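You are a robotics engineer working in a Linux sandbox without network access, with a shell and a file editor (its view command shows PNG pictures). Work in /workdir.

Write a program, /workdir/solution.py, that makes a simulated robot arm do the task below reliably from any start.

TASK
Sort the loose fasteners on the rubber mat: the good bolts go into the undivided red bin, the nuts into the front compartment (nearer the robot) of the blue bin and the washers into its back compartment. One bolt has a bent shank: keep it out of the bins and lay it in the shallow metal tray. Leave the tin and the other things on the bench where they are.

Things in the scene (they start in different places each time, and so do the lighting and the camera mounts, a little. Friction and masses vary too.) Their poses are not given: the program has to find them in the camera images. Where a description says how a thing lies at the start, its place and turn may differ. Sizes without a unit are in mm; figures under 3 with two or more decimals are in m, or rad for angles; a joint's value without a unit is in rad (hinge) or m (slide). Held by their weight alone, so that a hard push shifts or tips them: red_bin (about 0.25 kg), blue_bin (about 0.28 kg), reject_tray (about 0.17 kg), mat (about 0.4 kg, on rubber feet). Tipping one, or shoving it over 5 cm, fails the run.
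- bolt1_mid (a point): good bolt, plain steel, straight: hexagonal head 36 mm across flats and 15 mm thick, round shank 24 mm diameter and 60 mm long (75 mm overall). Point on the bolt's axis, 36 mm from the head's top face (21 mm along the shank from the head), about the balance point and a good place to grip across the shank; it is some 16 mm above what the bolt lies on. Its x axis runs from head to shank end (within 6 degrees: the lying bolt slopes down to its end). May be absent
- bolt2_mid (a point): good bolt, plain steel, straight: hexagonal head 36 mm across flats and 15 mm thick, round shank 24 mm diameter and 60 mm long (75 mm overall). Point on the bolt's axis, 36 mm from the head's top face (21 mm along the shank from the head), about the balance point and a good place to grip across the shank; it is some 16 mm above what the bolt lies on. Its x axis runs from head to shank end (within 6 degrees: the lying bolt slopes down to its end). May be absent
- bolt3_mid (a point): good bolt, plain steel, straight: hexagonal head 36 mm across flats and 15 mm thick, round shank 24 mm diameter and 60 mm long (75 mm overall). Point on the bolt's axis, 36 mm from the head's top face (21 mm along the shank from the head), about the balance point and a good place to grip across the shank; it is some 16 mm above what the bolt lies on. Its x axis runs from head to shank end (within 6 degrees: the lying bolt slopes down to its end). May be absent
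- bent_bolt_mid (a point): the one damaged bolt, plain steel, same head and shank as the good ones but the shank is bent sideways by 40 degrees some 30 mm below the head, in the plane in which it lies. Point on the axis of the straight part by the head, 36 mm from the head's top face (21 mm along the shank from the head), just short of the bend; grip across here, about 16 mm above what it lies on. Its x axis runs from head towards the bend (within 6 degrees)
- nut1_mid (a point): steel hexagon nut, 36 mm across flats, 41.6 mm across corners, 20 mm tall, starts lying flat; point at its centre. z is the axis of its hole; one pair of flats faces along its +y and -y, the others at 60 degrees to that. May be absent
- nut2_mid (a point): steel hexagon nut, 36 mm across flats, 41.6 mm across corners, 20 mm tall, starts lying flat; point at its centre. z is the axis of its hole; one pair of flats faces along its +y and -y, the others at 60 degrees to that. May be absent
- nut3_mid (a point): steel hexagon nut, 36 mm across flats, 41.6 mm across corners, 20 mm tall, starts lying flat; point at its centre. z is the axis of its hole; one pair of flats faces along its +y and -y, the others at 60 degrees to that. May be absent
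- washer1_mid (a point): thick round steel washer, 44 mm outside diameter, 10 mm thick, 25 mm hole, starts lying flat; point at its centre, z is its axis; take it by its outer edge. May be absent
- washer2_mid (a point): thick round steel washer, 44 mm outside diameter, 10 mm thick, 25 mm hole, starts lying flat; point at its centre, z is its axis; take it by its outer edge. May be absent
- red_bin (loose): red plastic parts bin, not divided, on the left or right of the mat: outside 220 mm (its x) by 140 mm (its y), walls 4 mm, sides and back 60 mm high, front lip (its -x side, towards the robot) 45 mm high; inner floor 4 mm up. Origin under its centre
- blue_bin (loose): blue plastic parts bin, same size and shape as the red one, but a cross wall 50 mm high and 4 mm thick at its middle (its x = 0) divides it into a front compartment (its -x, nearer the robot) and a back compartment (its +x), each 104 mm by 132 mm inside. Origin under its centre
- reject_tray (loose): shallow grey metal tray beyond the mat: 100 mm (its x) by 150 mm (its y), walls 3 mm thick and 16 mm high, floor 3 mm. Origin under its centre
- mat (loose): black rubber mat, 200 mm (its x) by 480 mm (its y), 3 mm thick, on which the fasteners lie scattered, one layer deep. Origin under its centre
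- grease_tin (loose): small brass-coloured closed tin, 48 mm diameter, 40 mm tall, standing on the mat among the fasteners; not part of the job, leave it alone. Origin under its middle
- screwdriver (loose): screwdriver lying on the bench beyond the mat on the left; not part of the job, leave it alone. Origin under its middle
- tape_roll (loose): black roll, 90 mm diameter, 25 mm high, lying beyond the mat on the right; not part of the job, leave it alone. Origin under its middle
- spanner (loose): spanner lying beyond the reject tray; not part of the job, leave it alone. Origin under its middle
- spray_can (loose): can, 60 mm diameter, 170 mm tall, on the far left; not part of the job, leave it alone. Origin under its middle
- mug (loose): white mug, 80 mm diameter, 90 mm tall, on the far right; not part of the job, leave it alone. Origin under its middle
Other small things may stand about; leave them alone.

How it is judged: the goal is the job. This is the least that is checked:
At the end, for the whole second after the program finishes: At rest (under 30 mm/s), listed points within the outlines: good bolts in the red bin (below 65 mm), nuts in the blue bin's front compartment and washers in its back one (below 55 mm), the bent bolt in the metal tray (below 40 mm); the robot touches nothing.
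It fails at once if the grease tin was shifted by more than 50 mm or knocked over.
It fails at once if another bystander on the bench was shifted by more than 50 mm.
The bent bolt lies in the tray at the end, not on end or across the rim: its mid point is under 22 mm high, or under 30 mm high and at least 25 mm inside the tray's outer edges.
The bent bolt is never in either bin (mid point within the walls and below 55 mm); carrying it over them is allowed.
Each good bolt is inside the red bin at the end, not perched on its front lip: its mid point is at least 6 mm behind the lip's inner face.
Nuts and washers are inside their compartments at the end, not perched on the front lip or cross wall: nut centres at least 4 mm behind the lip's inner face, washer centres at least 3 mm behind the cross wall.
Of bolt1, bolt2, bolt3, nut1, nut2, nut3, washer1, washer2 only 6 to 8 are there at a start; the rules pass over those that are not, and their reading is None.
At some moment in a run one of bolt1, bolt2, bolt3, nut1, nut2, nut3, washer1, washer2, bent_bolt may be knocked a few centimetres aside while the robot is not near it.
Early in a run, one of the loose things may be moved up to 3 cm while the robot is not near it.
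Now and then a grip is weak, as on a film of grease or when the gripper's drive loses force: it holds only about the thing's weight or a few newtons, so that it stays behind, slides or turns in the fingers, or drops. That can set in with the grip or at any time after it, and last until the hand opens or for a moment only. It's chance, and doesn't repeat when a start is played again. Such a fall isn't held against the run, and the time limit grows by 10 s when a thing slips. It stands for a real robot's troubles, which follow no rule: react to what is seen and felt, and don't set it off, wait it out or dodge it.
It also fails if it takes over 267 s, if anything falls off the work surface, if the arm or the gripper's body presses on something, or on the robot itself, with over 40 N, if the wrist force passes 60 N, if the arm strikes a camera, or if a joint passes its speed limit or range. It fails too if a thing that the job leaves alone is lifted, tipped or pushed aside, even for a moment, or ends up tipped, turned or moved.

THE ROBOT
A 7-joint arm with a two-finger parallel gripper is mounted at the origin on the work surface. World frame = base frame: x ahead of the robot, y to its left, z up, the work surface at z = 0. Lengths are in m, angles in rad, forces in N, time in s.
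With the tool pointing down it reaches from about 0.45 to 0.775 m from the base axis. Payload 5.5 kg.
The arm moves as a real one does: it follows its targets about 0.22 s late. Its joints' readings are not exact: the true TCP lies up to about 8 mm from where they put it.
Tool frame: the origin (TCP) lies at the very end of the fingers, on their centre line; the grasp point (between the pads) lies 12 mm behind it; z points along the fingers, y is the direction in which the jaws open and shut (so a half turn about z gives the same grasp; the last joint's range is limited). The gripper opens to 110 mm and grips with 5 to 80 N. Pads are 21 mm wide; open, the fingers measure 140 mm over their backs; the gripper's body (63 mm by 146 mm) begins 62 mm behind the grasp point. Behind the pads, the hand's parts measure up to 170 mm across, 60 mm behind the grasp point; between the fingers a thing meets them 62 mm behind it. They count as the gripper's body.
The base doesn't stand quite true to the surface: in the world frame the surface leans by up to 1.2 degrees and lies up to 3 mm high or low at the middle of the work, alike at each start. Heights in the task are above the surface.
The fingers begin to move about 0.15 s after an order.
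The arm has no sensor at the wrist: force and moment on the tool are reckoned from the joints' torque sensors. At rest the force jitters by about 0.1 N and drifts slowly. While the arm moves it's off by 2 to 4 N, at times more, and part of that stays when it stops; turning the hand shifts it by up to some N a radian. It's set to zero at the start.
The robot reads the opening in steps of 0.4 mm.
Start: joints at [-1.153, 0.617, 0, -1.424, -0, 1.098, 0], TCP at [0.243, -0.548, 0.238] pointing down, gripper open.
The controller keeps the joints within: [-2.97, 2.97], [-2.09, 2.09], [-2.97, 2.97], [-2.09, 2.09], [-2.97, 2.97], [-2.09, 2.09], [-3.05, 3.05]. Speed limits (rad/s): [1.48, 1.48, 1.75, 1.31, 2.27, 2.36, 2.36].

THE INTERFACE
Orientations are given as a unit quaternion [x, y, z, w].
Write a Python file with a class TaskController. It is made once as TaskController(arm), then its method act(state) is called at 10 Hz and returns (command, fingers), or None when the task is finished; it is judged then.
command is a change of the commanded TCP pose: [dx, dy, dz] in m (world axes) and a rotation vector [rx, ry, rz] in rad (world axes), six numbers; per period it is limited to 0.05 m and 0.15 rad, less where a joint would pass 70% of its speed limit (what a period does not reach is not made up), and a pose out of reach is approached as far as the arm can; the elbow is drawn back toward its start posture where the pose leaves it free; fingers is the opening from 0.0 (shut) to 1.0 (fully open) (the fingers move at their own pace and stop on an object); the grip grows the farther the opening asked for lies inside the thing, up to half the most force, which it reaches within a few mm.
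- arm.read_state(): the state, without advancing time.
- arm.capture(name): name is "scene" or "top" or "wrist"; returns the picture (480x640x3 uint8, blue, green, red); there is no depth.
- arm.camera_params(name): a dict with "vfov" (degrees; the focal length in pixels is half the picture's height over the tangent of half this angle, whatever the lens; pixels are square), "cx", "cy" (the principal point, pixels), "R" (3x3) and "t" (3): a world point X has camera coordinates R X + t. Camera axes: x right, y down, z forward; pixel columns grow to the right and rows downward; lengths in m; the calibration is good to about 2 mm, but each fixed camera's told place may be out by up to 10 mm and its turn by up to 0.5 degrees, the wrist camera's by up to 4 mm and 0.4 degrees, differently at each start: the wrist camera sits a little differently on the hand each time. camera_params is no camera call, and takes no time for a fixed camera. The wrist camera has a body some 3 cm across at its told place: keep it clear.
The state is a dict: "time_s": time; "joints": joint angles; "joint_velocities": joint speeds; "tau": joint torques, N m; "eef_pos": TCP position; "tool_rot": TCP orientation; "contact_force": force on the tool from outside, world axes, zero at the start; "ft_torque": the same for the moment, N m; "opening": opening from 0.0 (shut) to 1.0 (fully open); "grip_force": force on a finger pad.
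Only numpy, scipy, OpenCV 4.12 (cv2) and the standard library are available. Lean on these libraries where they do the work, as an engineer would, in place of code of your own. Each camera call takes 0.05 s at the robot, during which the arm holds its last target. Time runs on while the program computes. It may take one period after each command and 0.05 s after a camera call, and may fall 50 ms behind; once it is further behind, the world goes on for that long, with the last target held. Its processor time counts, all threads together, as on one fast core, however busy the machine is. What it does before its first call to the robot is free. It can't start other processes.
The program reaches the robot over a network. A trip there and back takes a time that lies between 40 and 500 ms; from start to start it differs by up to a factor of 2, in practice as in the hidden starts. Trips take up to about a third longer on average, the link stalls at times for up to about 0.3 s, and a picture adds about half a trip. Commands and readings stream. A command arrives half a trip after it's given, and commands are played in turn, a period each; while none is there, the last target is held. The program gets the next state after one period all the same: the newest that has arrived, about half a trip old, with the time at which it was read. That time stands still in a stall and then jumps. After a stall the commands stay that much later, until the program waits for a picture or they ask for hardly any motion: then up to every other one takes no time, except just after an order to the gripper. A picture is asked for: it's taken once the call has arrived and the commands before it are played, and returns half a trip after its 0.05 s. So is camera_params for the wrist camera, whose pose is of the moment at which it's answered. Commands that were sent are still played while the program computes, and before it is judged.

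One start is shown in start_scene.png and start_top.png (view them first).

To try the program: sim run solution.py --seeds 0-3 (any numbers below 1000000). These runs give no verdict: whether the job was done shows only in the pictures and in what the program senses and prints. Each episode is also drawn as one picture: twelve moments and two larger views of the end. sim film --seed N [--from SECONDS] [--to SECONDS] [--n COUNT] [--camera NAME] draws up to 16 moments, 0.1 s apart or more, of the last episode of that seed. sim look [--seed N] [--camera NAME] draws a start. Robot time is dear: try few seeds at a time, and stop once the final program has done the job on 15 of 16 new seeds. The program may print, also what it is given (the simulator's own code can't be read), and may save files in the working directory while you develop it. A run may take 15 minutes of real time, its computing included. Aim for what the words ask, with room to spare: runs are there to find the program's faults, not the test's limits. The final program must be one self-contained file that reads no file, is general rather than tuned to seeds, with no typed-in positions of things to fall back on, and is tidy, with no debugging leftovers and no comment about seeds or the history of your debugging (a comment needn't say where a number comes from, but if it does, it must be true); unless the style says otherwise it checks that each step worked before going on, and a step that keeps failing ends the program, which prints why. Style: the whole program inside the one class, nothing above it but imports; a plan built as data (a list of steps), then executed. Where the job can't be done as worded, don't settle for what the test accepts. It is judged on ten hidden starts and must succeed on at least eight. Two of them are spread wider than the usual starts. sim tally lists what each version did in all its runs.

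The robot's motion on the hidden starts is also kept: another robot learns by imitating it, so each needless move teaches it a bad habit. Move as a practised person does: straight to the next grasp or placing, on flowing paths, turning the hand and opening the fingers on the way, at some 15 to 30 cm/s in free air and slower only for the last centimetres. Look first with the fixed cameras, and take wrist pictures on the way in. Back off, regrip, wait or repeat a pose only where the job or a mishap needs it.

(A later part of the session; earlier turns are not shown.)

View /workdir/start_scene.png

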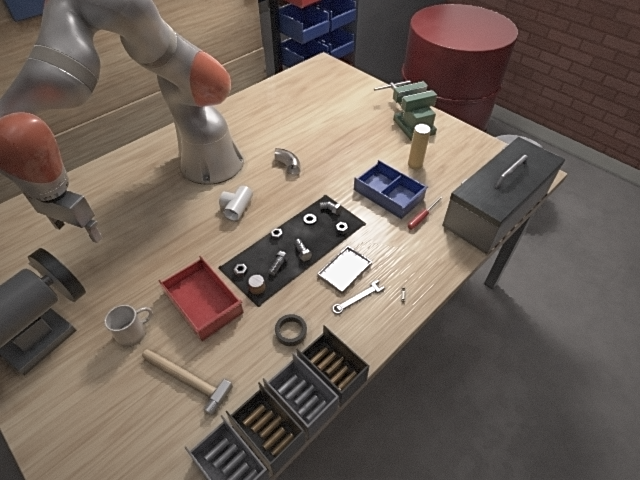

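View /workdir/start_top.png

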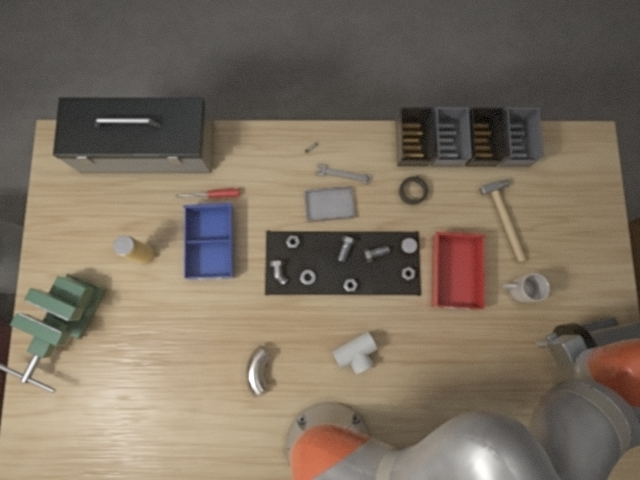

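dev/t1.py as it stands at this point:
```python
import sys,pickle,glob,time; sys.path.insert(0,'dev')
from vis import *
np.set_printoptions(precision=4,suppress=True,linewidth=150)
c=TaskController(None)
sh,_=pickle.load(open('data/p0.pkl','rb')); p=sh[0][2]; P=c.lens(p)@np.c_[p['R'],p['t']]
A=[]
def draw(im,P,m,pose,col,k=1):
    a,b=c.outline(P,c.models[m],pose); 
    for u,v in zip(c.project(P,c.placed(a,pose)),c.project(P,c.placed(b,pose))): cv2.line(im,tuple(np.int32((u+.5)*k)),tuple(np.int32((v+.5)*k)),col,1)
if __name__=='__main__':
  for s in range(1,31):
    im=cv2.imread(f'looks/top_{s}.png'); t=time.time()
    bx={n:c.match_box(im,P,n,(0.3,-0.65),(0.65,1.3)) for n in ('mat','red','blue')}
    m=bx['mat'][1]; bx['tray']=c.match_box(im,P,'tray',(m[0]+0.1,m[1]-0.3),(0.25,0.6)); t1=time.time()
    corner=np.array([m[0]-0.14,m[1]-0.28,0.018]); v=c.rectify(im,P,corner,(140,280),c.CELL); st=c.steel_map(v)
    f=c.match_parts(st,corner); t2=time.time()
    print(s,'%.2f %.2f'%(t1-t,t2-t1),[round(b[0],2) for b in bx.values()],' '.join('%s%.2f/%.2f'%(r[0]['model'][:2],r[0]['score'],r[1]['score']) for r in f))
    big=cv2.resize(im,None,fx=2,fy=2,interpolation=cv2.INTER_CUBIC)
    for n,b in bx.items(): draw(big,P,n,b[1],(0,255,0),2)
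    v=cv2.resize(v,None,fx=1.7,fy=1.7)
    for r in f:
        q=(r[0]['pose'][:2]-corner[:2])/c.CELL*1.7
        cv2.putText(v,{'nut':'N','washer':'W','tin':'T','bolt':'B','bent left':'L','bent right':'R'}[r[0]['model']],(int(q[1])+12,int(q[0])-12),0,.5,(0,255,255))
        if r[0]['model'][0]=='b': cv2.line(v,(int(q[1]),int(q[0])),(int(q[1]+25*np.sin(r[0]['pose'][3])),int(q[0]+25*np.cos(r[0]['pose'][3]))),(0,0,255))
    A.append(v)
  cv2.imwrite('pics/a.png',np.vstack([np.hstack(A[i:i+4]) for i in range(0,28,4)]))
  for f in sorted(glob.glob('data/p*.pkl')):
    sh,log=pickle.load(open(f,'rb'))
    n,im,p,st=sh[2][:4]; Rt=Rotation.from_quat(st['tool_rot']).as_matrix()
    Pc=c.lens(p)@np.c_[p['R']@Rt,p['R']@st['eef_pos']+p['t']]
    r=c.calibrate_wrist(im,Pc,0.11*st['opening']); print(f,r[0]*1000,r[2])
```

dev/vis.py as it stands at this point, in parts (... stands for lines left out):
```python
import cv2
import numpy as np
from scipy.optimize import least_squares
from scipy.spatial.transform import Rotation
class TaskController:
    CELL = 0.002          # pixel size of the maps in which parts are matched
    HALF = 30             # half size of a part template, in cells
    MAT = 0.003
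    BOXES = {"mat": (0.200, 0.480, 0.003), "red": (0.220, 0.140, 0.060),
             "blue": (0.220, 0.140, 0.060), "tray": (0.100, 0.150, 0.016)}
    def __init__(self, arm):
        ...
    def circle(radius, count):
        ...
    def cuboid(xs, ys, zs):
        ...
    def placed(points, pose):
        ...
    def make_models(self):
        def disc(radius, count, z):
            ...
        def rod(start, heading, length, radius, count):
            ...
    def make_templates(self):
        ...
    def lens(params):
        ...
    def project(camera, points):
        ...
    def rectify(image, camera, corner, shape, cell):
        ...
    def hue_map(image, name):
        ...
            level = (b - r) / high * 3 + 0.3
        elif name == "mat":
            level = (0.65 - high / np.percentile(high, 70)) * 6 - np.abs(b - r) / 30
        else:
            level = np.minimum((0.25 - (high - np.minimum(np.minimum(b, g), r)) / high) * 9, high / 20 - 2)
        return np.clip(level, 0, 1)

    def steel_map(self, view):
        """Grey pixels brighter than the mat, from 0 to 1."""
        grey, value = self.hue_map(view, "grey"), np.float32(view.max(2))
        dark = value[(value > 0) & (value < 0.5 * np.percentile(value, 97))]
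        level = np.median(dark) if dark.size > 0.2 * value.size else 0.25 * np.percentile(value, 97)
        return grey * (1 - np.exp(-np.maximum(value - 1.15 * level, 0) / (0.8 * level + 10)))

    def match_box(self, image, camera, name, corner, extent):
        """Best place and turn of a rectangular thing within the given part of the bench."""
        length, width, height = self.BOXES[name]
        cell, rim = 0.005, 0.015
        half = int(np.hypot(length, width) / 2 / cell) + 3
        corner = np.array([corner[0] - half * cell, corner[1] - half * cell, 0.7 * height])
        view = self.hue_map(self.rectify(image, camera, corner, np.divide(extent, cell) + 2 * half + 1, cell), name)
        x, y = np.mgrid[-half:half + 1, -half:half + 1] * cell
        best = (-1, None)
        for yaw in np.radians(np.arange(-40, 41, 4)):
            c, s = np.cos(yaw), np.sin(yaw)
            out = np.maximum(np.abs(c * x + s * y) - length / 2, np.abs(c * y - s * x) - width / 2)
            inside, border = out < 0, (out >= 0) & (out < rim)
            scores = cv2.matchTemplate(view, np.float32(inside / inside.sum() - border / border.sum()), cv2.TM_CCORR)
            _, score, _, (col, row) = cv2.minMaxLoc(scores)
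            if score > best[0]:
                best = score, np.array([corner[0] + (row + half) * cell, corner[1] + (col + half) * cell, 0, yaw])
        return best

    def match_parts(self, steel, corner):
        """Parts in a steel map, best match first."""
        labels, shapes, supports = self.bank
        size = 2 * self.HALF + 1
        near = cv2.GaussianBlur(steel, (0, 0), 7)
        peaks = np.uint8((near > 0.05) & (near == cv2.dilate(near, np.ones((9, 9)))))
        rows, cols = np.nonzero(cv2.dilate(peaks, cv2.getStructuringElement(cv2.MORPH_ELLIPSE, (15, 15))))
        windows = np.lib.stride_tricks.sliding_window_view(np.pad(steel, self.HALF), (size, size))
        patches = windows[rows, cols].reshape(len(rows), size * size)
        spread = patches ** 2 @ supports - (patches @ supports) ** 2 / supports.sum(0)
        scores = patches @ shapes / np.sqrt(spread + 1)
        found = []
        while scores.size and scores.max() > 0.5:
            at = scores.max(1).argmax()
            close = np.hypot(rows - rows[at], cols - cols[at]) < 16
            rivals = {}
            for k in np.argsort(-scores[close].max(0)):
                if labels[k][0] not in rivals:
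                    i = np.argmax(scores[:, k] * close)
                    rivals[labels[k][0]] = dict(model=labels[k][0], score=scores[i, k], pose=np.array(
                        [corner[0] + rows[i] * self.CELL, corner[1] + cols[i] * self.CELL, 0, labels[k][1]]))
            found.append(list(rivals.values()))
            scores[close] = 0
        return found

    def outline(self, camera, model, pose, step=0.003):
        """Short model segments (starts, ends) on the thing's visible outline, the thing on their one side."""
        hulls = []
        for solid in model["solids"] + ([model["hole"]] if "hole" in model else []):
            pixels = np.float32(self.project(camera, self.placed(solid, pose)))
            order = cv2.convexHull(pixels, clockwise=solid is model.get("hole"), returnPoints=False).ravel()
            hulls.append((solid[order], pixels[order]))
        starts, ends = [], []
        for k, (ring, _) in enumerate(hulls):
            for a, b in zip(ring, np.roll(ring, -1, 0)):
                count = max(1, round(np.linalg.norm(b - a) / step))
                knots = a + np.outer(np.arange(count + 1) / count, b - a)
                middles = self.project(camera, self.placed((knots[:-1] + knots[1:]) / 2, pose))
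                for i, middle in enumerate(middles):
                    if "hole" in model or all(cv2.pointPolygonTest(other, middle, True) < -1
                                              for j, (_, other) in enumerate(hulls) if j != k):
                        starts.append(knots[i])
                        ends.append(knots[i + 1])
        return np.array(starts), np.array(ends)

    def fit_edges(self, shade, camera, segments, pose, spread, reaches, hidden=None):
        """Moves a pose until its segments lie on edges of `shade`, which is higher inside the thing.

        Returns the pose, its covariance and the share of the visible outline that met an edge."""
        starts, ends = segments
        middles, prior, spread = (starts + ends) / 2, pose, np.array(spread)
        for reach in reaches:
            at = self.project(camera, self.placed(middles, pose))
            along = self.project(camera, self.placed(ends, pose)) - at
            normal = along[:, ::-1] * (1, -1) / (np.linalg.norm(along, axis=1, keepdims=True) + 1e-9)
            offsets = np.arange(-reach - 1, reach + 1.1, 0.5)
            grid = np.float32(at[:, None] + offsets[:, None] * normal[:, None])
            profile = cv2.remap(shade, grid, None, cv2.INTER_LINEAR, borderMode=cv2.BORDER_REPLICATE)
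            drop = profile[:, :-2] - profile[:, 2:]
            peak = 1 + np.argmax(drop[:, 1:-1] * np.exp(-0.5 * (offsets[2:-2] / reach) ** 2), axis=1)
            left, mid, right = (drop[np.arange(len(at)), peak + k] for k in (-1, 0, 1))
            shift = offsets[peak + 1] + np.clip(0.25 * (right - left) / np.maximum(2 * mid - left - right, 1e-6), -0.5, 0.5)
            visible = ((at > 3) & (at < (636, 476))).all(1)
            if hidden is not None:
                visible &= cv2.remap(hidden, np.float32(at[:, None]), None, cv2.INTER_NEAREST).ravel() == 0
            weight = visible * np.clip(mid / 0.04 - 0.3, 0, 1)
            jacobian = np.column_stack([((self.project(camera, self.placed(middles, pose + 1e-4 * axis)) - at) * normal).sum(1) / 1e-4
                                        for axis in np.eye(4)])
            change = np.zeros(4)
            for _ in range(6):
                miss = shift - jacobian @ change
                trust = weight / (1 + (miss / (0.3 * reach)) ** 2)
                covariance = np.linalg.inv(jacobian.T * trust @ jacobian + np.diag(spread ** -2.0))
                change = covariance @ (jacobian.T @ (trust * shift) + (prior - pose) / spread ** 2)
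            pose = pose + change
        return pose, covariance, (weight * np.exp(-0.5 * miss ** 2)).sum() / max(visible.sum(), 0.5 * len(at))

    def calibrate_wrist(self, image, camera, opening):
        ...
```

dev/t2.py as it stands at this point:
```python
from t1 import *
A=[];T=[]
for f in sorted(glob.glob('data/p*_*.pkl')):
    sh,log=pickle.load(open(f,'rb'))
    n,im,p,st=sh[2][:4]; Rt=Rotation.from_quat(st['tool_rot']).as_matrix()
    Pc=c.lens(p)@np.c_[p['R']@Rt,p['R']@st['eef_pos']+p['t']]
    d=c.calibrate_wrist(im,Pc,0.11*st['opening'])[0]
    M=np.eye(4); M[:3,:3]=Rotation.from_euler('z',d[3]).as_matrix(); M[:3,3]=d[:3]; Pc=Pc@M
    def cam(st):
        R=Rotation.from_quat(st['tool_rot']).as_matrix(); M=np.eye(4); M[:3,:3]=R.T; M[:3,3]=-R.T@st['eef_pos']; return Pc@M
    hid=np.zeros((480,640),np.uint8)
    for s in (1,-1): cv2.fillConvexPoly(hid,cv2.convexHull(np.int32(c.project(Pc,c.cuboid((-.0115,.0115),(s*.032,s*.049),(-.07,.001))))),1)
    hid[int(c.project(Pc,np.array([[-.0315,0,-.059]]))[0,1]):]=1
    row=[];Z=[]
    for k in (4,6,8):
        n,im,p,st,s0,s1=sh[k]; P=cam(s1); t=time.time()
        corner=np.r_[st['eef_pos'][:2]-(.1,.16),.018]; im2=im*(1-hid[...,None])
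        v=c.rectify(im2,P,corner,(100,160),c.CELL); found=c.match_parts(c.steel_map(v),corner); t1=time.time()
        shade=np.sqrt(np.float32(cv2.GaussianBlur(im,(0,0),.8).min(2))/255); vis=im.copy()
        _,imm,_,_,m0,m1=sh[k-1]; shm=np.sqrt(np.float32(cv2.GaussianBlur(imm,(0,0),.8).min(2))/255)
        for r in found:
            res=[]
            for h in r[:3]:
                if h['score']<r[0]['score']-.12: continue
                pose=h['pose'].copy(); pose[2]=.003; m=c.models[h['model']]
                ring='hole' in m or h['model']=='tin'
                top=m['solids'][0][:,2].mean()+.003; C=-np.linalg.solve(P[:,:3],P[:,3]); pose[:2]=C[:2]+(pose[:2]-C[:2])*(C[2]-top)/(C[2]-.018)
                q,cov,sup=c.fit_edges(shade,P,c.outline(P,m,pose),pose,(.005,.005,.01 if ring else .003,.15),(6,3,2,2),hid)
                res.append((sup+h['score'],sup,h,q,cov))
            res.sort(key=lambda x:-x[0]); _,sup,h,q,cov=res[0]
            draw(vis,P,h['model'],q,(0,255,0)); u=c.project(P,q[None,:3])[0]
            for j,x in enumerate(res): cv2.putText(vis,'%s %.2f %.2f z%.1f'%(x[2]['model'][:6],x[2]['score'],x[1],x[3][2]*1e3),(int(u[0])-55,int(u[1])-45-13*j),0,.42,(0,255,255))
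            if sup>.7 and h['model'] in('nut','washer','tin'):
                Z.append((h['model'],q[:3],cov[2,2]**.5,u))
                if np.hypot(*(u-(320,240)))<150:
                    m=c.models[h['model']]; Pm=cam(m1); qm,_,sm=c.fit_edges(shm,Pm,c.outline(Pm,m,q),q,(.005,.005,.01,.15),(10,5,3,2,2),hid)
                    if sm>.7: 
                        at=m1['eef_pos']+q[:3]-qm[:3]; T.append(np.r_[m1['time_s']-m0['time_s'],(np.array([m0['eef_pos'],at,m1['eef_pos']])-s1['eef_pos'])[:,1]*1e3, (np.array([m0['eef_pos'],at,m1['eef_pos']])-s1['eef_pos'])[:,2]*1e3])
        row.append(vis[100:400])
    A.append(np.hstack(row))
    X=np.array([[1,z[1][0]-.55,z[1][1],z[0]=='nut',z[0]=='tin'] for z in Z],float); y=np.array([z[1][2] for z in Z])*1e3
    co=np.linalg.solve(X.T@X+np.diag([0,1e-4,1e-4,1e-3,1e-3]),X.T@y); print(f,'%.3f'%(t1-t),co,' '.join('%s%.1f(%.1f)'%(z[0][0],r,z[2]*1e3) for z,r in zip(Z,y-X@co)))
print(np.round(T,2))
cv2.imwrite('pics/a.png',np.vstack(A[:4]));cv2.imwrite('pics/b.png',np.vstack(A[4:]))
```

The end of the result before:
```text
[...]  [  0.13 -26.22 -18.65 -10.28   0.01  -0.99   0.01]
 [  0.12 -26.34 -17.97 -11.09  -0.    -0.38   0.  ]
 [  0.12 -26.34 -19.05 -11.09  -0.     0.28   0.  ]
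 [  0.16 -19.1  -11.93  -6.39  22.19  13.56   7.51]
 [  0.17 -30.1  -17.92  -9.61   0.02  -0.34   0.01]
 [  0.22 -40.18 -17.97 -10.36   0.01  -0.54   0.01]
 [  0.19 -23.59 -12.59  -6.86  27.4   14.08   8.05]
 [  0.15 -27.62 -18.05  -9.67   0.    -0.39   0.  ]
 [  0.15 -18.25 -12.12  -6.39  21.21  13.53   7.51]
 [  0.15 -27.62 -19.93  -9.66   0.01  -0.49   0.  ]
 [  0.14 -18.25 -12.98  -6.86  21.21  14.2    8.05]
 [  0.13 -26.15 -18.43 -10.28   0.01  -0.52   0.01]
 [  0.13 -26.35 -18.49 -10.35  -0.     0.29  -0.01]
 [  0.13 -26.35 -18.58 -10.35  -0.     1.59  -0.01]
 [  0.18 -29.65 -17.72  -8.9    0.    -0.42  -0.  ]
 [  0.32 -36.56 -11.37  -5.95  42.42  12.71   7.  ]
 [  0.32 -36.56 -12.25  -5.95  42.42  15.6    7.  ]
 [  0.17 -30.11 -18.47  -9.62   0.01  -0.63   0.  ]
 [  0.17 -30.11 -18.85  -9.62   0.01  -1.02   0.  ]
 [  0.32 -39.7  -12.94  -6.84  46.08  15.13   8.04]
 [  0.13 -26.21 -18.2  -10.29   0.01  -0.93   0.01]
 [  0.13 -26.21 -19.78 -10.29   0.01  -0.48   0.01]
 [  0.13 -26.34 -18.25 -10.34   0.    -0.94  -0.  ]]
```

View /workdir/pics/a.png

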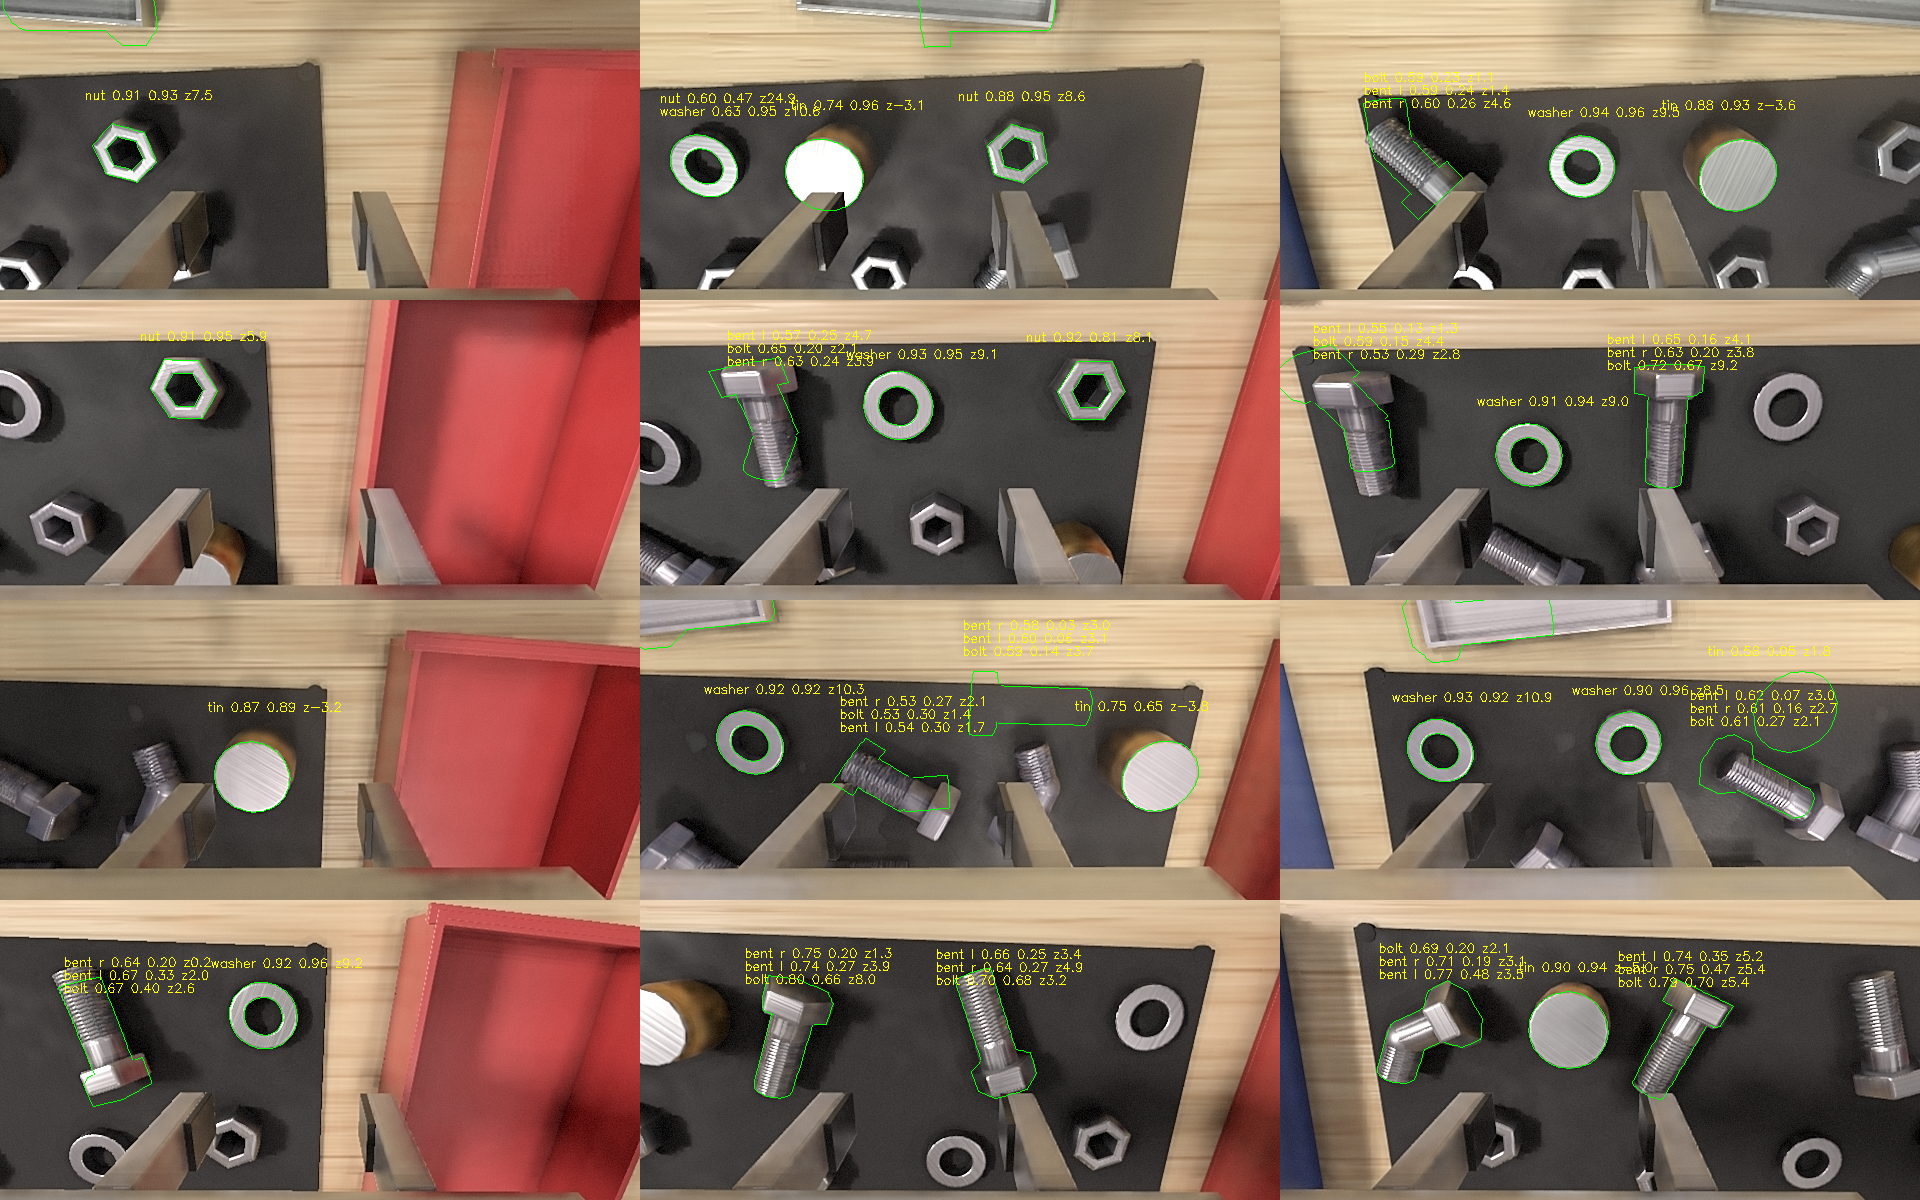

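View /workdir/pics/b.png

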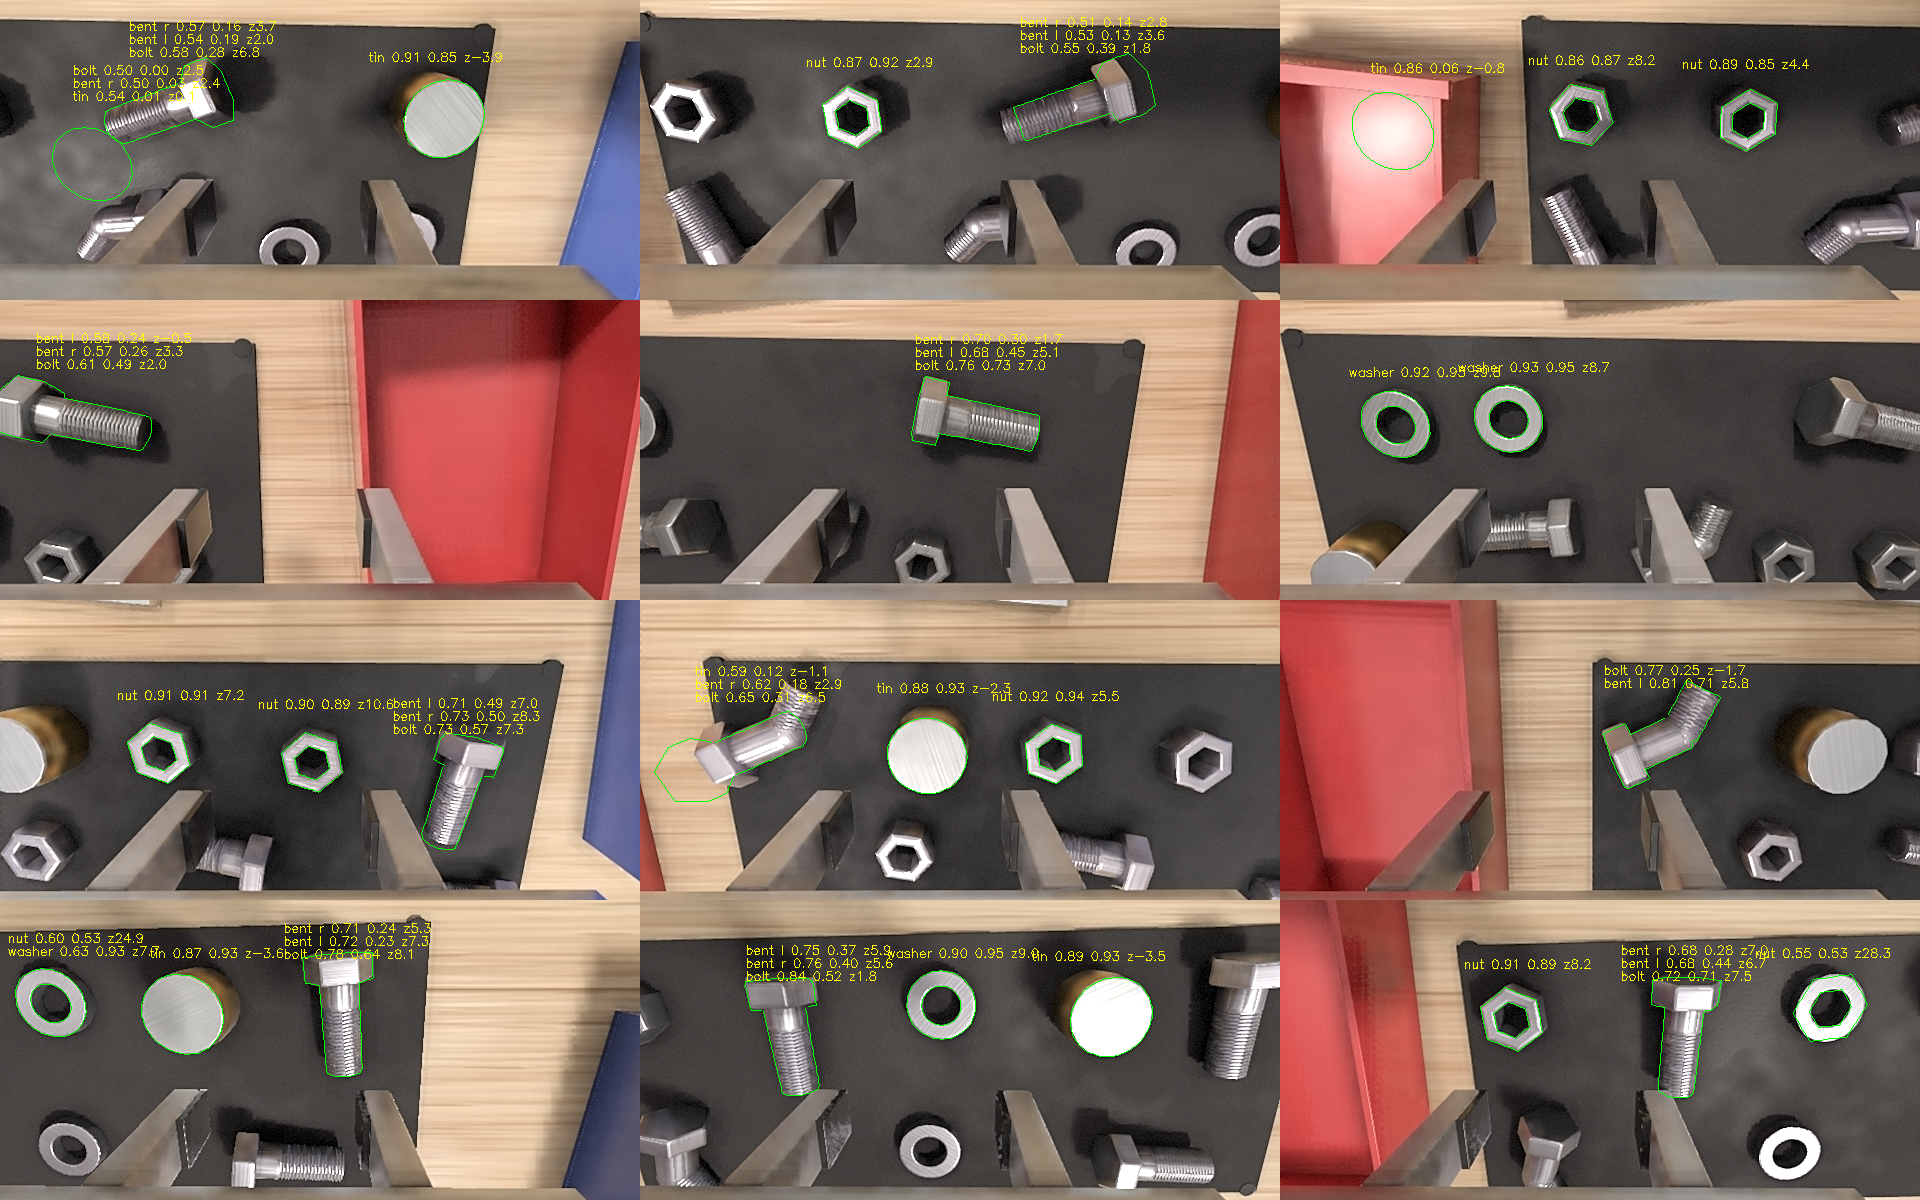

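```bash
cd /workdir; cat > dev/lag.py <<'E'
import pickle,glob,numpy as np
from scipy.optimize import least_squares
from scipy import signal
np.set_printoptions(precision=3,suppress=True,linewidth=150)
sh,log=pickle.load(open('data/p0.pkl','rb'))
L=log[38:66]; L=log[39:66]
cmd=np.array([l[1][1] for l in log[37:66]]); t=np.array([l[0]['time_s'] for l in L]); y=np.array([l[0]['eef_pos'][1] for l in L])
def sim(p,cmd,ts):
    T=np.arange(0,4,.002); u=np.interp(T,np.arange(len(cmd))*.1,cmd-cmd[0])
    o=signal.lsim(([1],[p[0]*p[1],p[0]+p[1],1]),u,T)[1]+cmd[0]; return np.interp(ts,T,o)
r=least_squares(lambda p:sim(p,cmd,t-p[2])-y,[.1,.05,4.5]); print(r.x,r.fun*1e3)
u=np.arange(12)/11; c=.16*u*u*(3-2*u)
for dt in (0,.02,.04,.05,.06,.08,.1,.12): print(dt,(.16-sim(r.x,c,1.1+dt))*1e3, 1-sim(r.x,np.array([0,1.]),.1+dt+np.arange(8)*.1))
E
python3 dev/lag.py
python3 - <<'E'
s=open('dev/vis.py').read()
a=s.index('    def steel_map'); b=s.index('    def match_box')
s=s[:a]+'''    def steel_map(self, view):
        """Small grey things that stand out from the mat, the bench or a bin, from 0 to 1."""
        value = np.float32(view.max(2))
        saturation = (value - view.min(2)) / (value + 1)
        bright = np.percentile(value, 97)
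        wood = (saturation > 0.12) & (saturation < 0.45) & (value > 0.6 * bright)
        limit = np.median(saturation[wood]) if wood.mean() > 0.08 else 0.3
        dark = (value > 0) & (value < 0.5 * bright) & (saturation < 0.3)
        mat = np.median(value[dark]) if dark.mean() > 0.15 else 0.25 * bright
        grey = np.clip((0.88 - saturation / limit) * 4, 0, 1)
        ground = cv2.morphologyEx(cv2.medianBlur(np.where(grey > 0.1, value, 0), 5), cv2.MORPH_OPEN, np.ones((25, 25)))
        ground = np.maximum(ground, mat)
        return grey * (1 - np.exp(-np.maximum(value - 1.15 * ground, 0) / (0.6 * mat + 10)))

'''+s[b:]
a=s.index('    def match_parts'); b=s.index('    def outline')
s=s[:a]+'''    def match_parts(self, steel, corner, area):
        """Things in a steel map whose centres lie in `area`; for each, the rival readings, best first."""
        labels, shapes, supports = self.bank
        size = 2 * self.HALF + 1
        likely = area & (cv2.GaussianBlur(steel, (0, 0), 5) > 0.12)
        rows, cols = np.nonzero(likely & (np.indices(steel.shape).sum(0) % 2 == 0))
        windows = np.lib.stride_tricks.sliding_window_view(np.pad(steel, self.HALF), (size, size))
        patches = windows[rows, cols].reshape(len(rows), size * size)
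        spread = patches ** 2 @ supports - (patches @ supports) ** 2 / supports.sum(0)
        scores = patches @ shapes / np.sqrt(spread + 3)
        found = []
        while scores.size and scores.max() > 0.5:
            at = scores.max(1).argmax()
            distance = np.hypot(rows - rows[at], cols - cols[at])
            best = scores[distance < 10].max(0)
            rivals = []
            for k in np.argsort(-best):
                name, yaw = labels[k]
                if best[k] < best.max() - 0.15:
                    break
                if all(r["model"] != name or np.cos(r["pose"][3] - yaw) < 0 for r in rivals):
                    i = np.argmax(scores[:, k] * (distance < 10))
                    rivals.append(dict(model=name, score=best[k], pose=np.array(
                        [corner[0] + rows[i] * self.CELL, corner[1] + cols[i] * self.CELL, 0, yaw])))
            found.append(rivals)
            scores[distance < 17] = 0
        return found

'''+s[b:]
s=s.replace("drop = profile[:, :-2] - profile[:, 2:]\n","drop = profile[:, :-2] - profile[:, 2:]\n            drop = np.maximum(drop, -drop * (profile[:, 2:] > 0.4))\n")
s=s.replace("mid / 0.04 - 0.3","mid / 0.04 - 0.3").replace("HALF = 30","HALF = 25")
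open('dev/vis.py','w').write(s)
s=open('dev/t2.py').read()
s=s.replace("im2=im*(1-hid[...,None])","im=cv2.morphologyEx(im,cv2.MORPH_CLOSE,np.ones((3,3))); im2=cv2.GaussianBlur(im,(0,0),1)*(1-hid[...,None])")
s=s.replace("c.match_parts(c.steel_map(v),corner)","c.match_parts(c.steel_map(v),corner,np.ones((100,160),bool))")
s=s.replace("np.sqrt(np.float32(cv2.GaussianBlur(im,(0,0),.8).min(2))/255)","np.float32(cv2.GaussianBlur(im,(0,0),.8).min(2))/255")
s=s.replace("r[:3]","r[:5]").replace("print(np.round(T,2))","").replace("enumerate(res)","enumerate(res[:2])").replace("row.append(vis[100:400])","vis[100:200,:160]=np.uint8(c.steel_map(v)*255)[::-1,::-1,None]; row.append(vis[100:400])")
s=s.replace("t1=time.time()","t1=time.time(); ZZ=0").replace("Z.append((h['model'],q[:3],cov[2,2]**.5,u))","""Z.append((h['model'],q[:3],cov[2,2]**.5,u))
                top=c.models[h['model']]['solids'][0][0,2]; X=q[:3]+(0,0,top)
                for m2,X2,C2 in seen:
                    if m2==h['model'] and np.hypot(*(X-X2)[:2])<.02:
                        ab=np.linalg.lstsq(np.c_[X-C,C2-X2],C2-C,rcond=None)[0]; zt=(C+ab[0]*(X-C))[2]; print('   tri',m2,'%.1f size-tri %.1f %.1f'%((zt-top)*1e3,(X[2]-zt)*1e3,(X2[2]-zt)*1e3))
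                seen.append((h['model'],X,C))""").replace("row=[];Z=[]","row=[];Z=[];seen=[]")
s=s.replace("corner=np.r_[st['eef_pos'][:2]-(.1,.16),.018]","corner=np.r_[st['eef_pos'][:2]-(.1,.24),.018]").replace("(100,160)","(100,240)").replace(":160]=",":240]=").replace("vis[100:200","vis[60:160").replace("vis[100:400]","vis[60:400]")
open('dev/t2.py','w').write(s)
E
OPENBLAS_NUM_THREADS=1 python3 dev/t2.py
```

View /workdir/pics/a.png

View /workdir/pics/b.png

```text
[0.082 0.082 4.695] [-0.003  0.005 -0.06  -0.266 -0.35  -0.07   0.04   0.068  0.064  0.053  0.029  0.045  0.047  0.048  0.043  0.027 -0.009 -0.037 -0.09  -0.145 -0.155
 -0.093 -0.013  0.008  0.011  0.006  0.008]
0 13.401186389334574 [0.861 0.465 0.2   0.078 0.029 0.01  0.003 0.001]
0.02 11.486644474592216 [0.786 0.397 0.167 0.064 0.023 0.008 0.003 0.001]
0.04 9.774761533456521 [0.703 0.337 0.138 0.052 0.019 0.007 0.002 0.001]
0.05 8.995769774632596 [0.661 0.31  0.126 0.047 0.017 0.006 0.002 0.001]
0.06 8.267136590635632 [0.619 0.285 0.114 0.043 0.015 0.005 0.002 0.001]
0.08 6.955260791116774 [0.539 0.239 0.094 0.035 0.012 0.004 0.001 0.   ]
0.1 5.824801182512079 [0.465 0.2   0.078 0.029 0.01  0.003 0.001 0.   ]
0.12 4.858507266475465 [0.397 0.167 0.064 0.023 0.008 0.003 0.001 0.   ]
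   tri nut 9.8 size-tri -3.5 -4.7
   tri washer 9.1 size-tri -0.7 0.1
   tri tin 8.1 size-tri -12.8 -12.6
   tri nut 9.1 size-tri -0.3 -3.9
   tri nut 8.0 size-tri 0.7 -1.7
data/p1_314126.pkl 0.034 [  9.1244  -6.6328  -3.1697  -2.6728 -13.7523] n-1.6(1.4) w0.4(1.0) n-0.4(1.3) t0.1(1.0) w-0.4(1.0) t-0.1(0.8) n2.0(2.1)
   tri washer 9.0 size-tri -1.4 -1.3
   tri nut 9.0 size-tri -2.1 -4.2
   tri washer 9.9 size-tri -2.1 -1.0
   tri washer 8.0 size-tri -2.2 -0.2
   tri washer 6.7 size-tri -1.0 0.9
data/p2_314126.pkl 0.030 [ 6.4515 22.4842 11.8502  0.0319  0.    ] n-1.1(1.1) w0.7(2.2) w0.5(0.9) n1.1(1.2) w0.6(2.2) w-0.5(0.9) w-1.2(0.9)
   tri tin 7.9 size-tri -14.4 -12.8
   tri washer 8.6 size-tri -1.2 0.4
data/p3_314126.pkl 0.036 [  6.8299  20.9979  12.5454   0.     -10.0878] t0.7(1.1) w0.8(1.0) t-0.7(1.4) w-0.1(1.0) w-0.8(1.0)
   tri washer 7.9 size-tri -0.3 0.2
   tri tin 9.2 size-tri -15.7 -9.7
data/p4_314126.pkl 0.038 [ 18.4831  82.6886  81.8897   0.     -36.0449] w0.2(0.9) w-0.2(0.9) t2.5(2.9) t-2.6(0.8)
   tri nut 8.6 size-tri -4.9 -7.2
data/p5_314126.pkl 0.022 [ 1.4508 -7.2959 29.7991 -0.416   0.416 ] t0.0(0.9) n-1.2(1.4) n1.1(1.4) n0.1(1.3)
data/p6_314126.pkl 0.019 [ 3.988  -0.6952 16.4268  0.      0.    ] w0.0(0.9) w-0.0(0.9)
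   tri nut 9.7 size-tri -4.7 -3.6
   tri nut 8.6 size-tri -3.4 0.1
   tri tin 10.8 size-tri -15.0 -3.6
   tri tin 9.0 size-tri -13.5 -1.8
   tri tin 7.0 size-tri -11.5 -11.2
data/p7_314126.pkl 0.021 [  7.2976 380.9368 -32.4047   2.5916  -2.5916] n1.7(1.2) n0.2(1.2) t6.3(2.4) n-0.7(1.2) n-1.2(1.3) t-3.0(0.8) t-3.3(0.8)
   tri washer 7.6 size-tri 0.5 -1.1
   tri tin 8.0 size-tri -13.2 -12.6
   tri washer 7.4 size-tri -0.5 -1.0
   tri washer 7.1 size-tri -0.1 1.0
data/p8_314126.pkl 0.019 [  7.2127   2.1984  17.4145  -3.7393 -10.3992] w-0.7(0.9) t0.2(0.8) w0.9(0.9) t-0.2(0.8) w-0.2(1.0) n-0.0(1.2)
```

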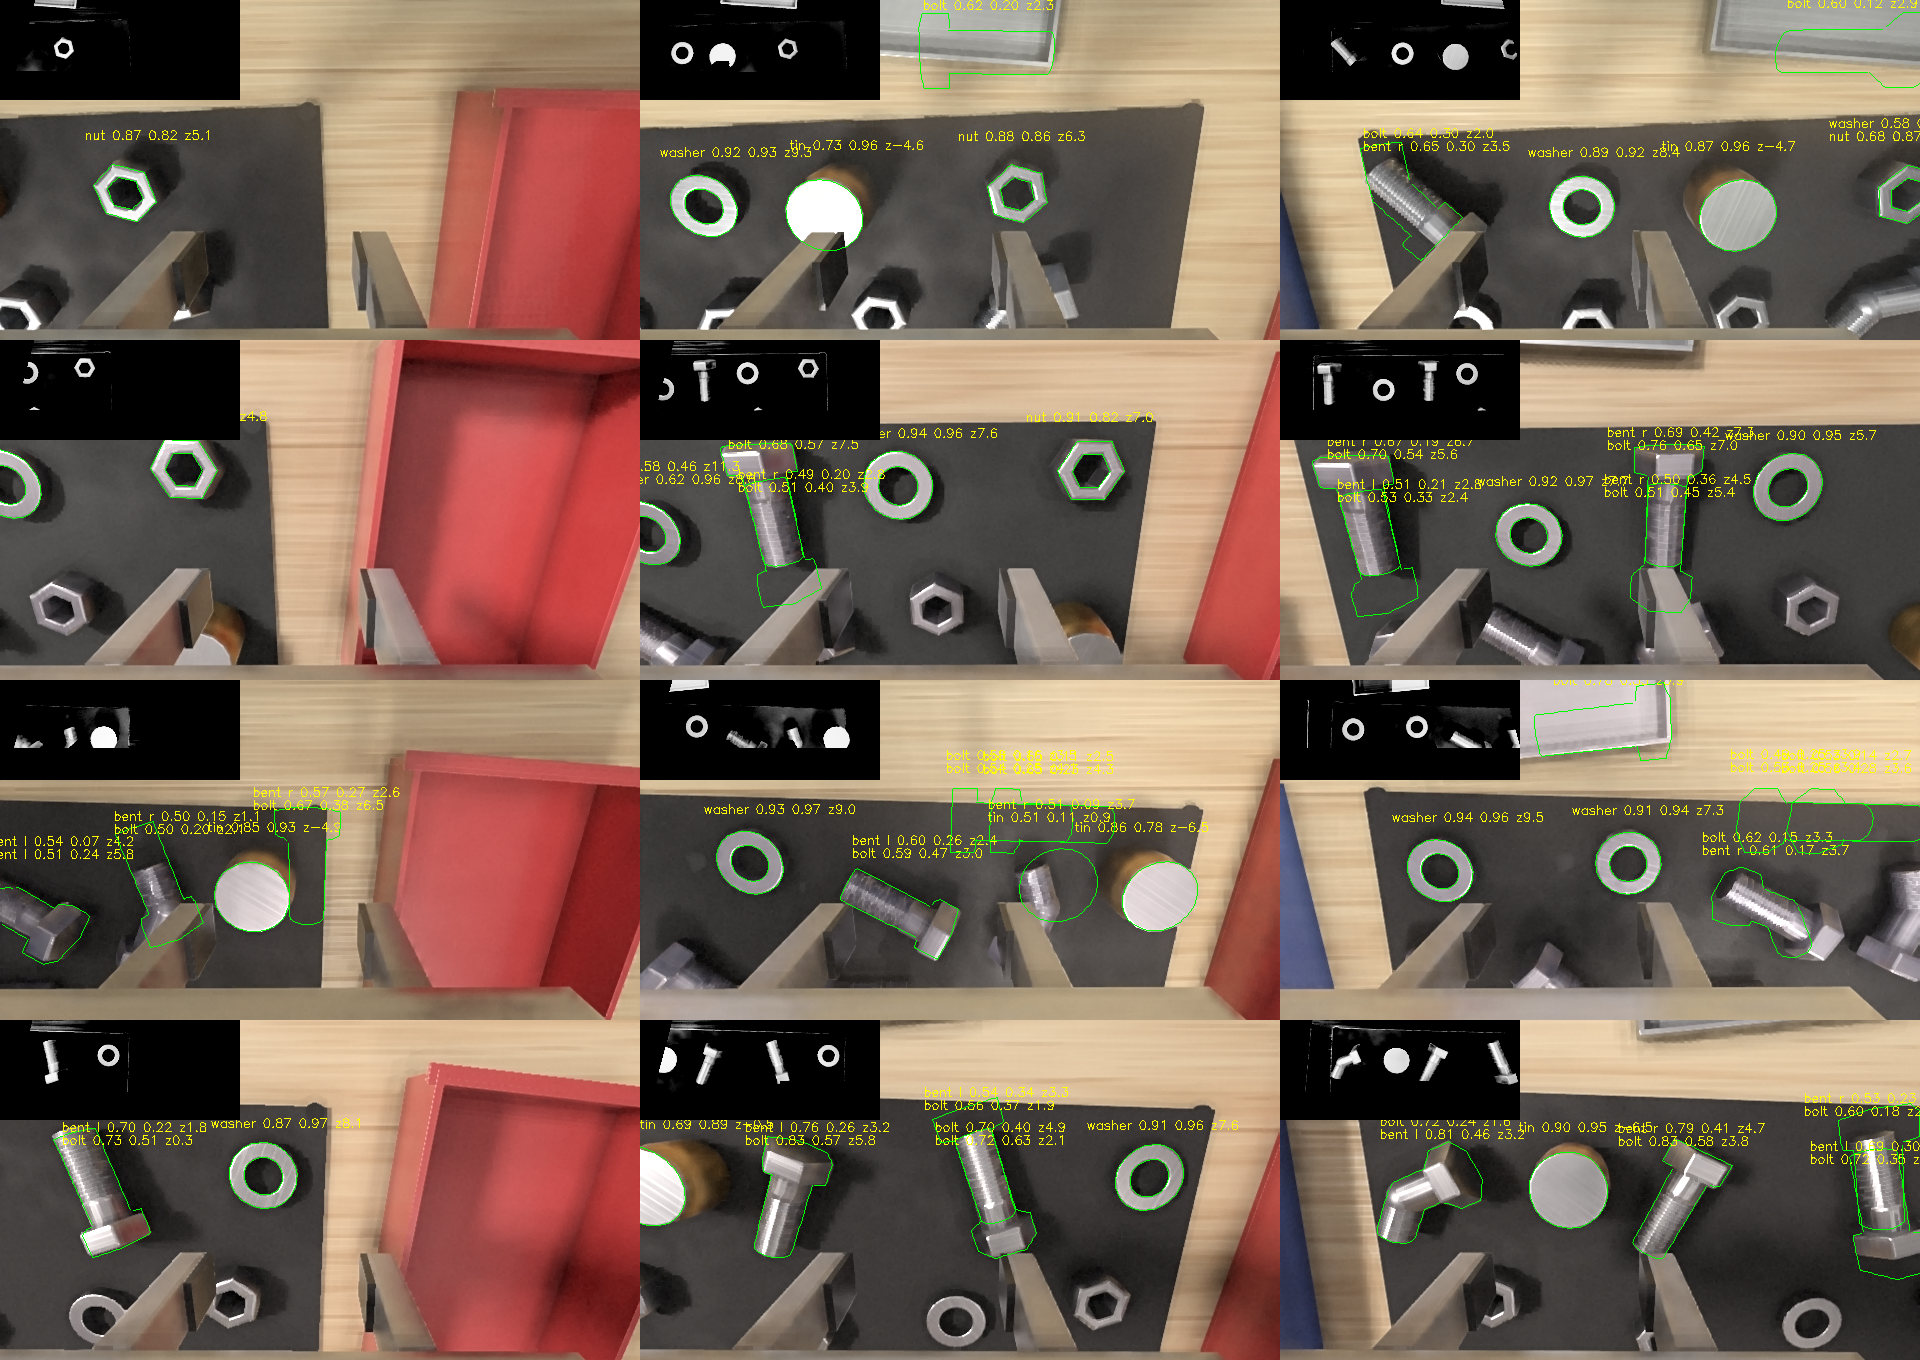

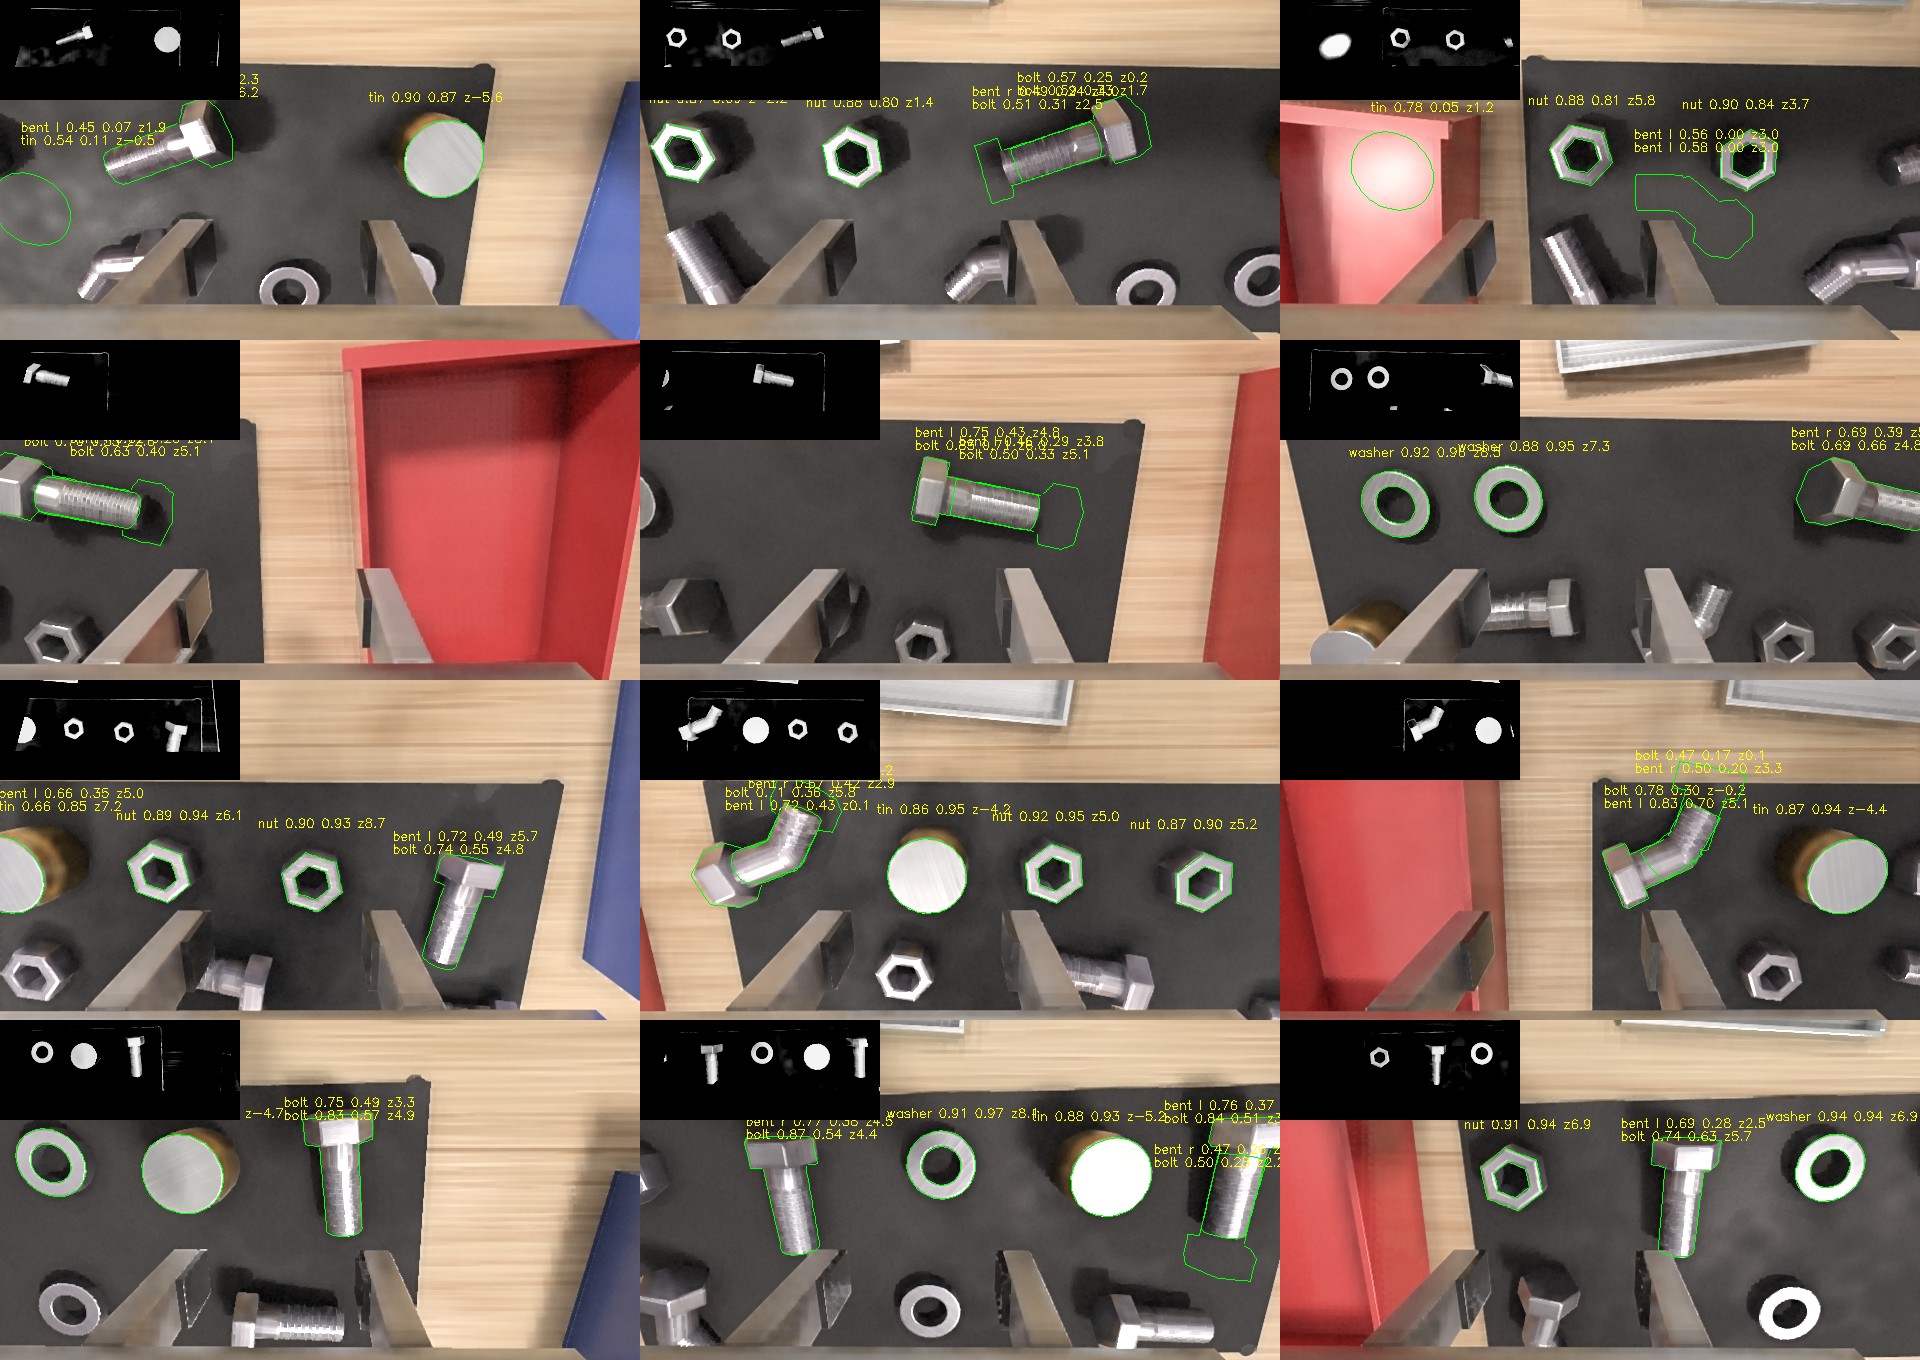

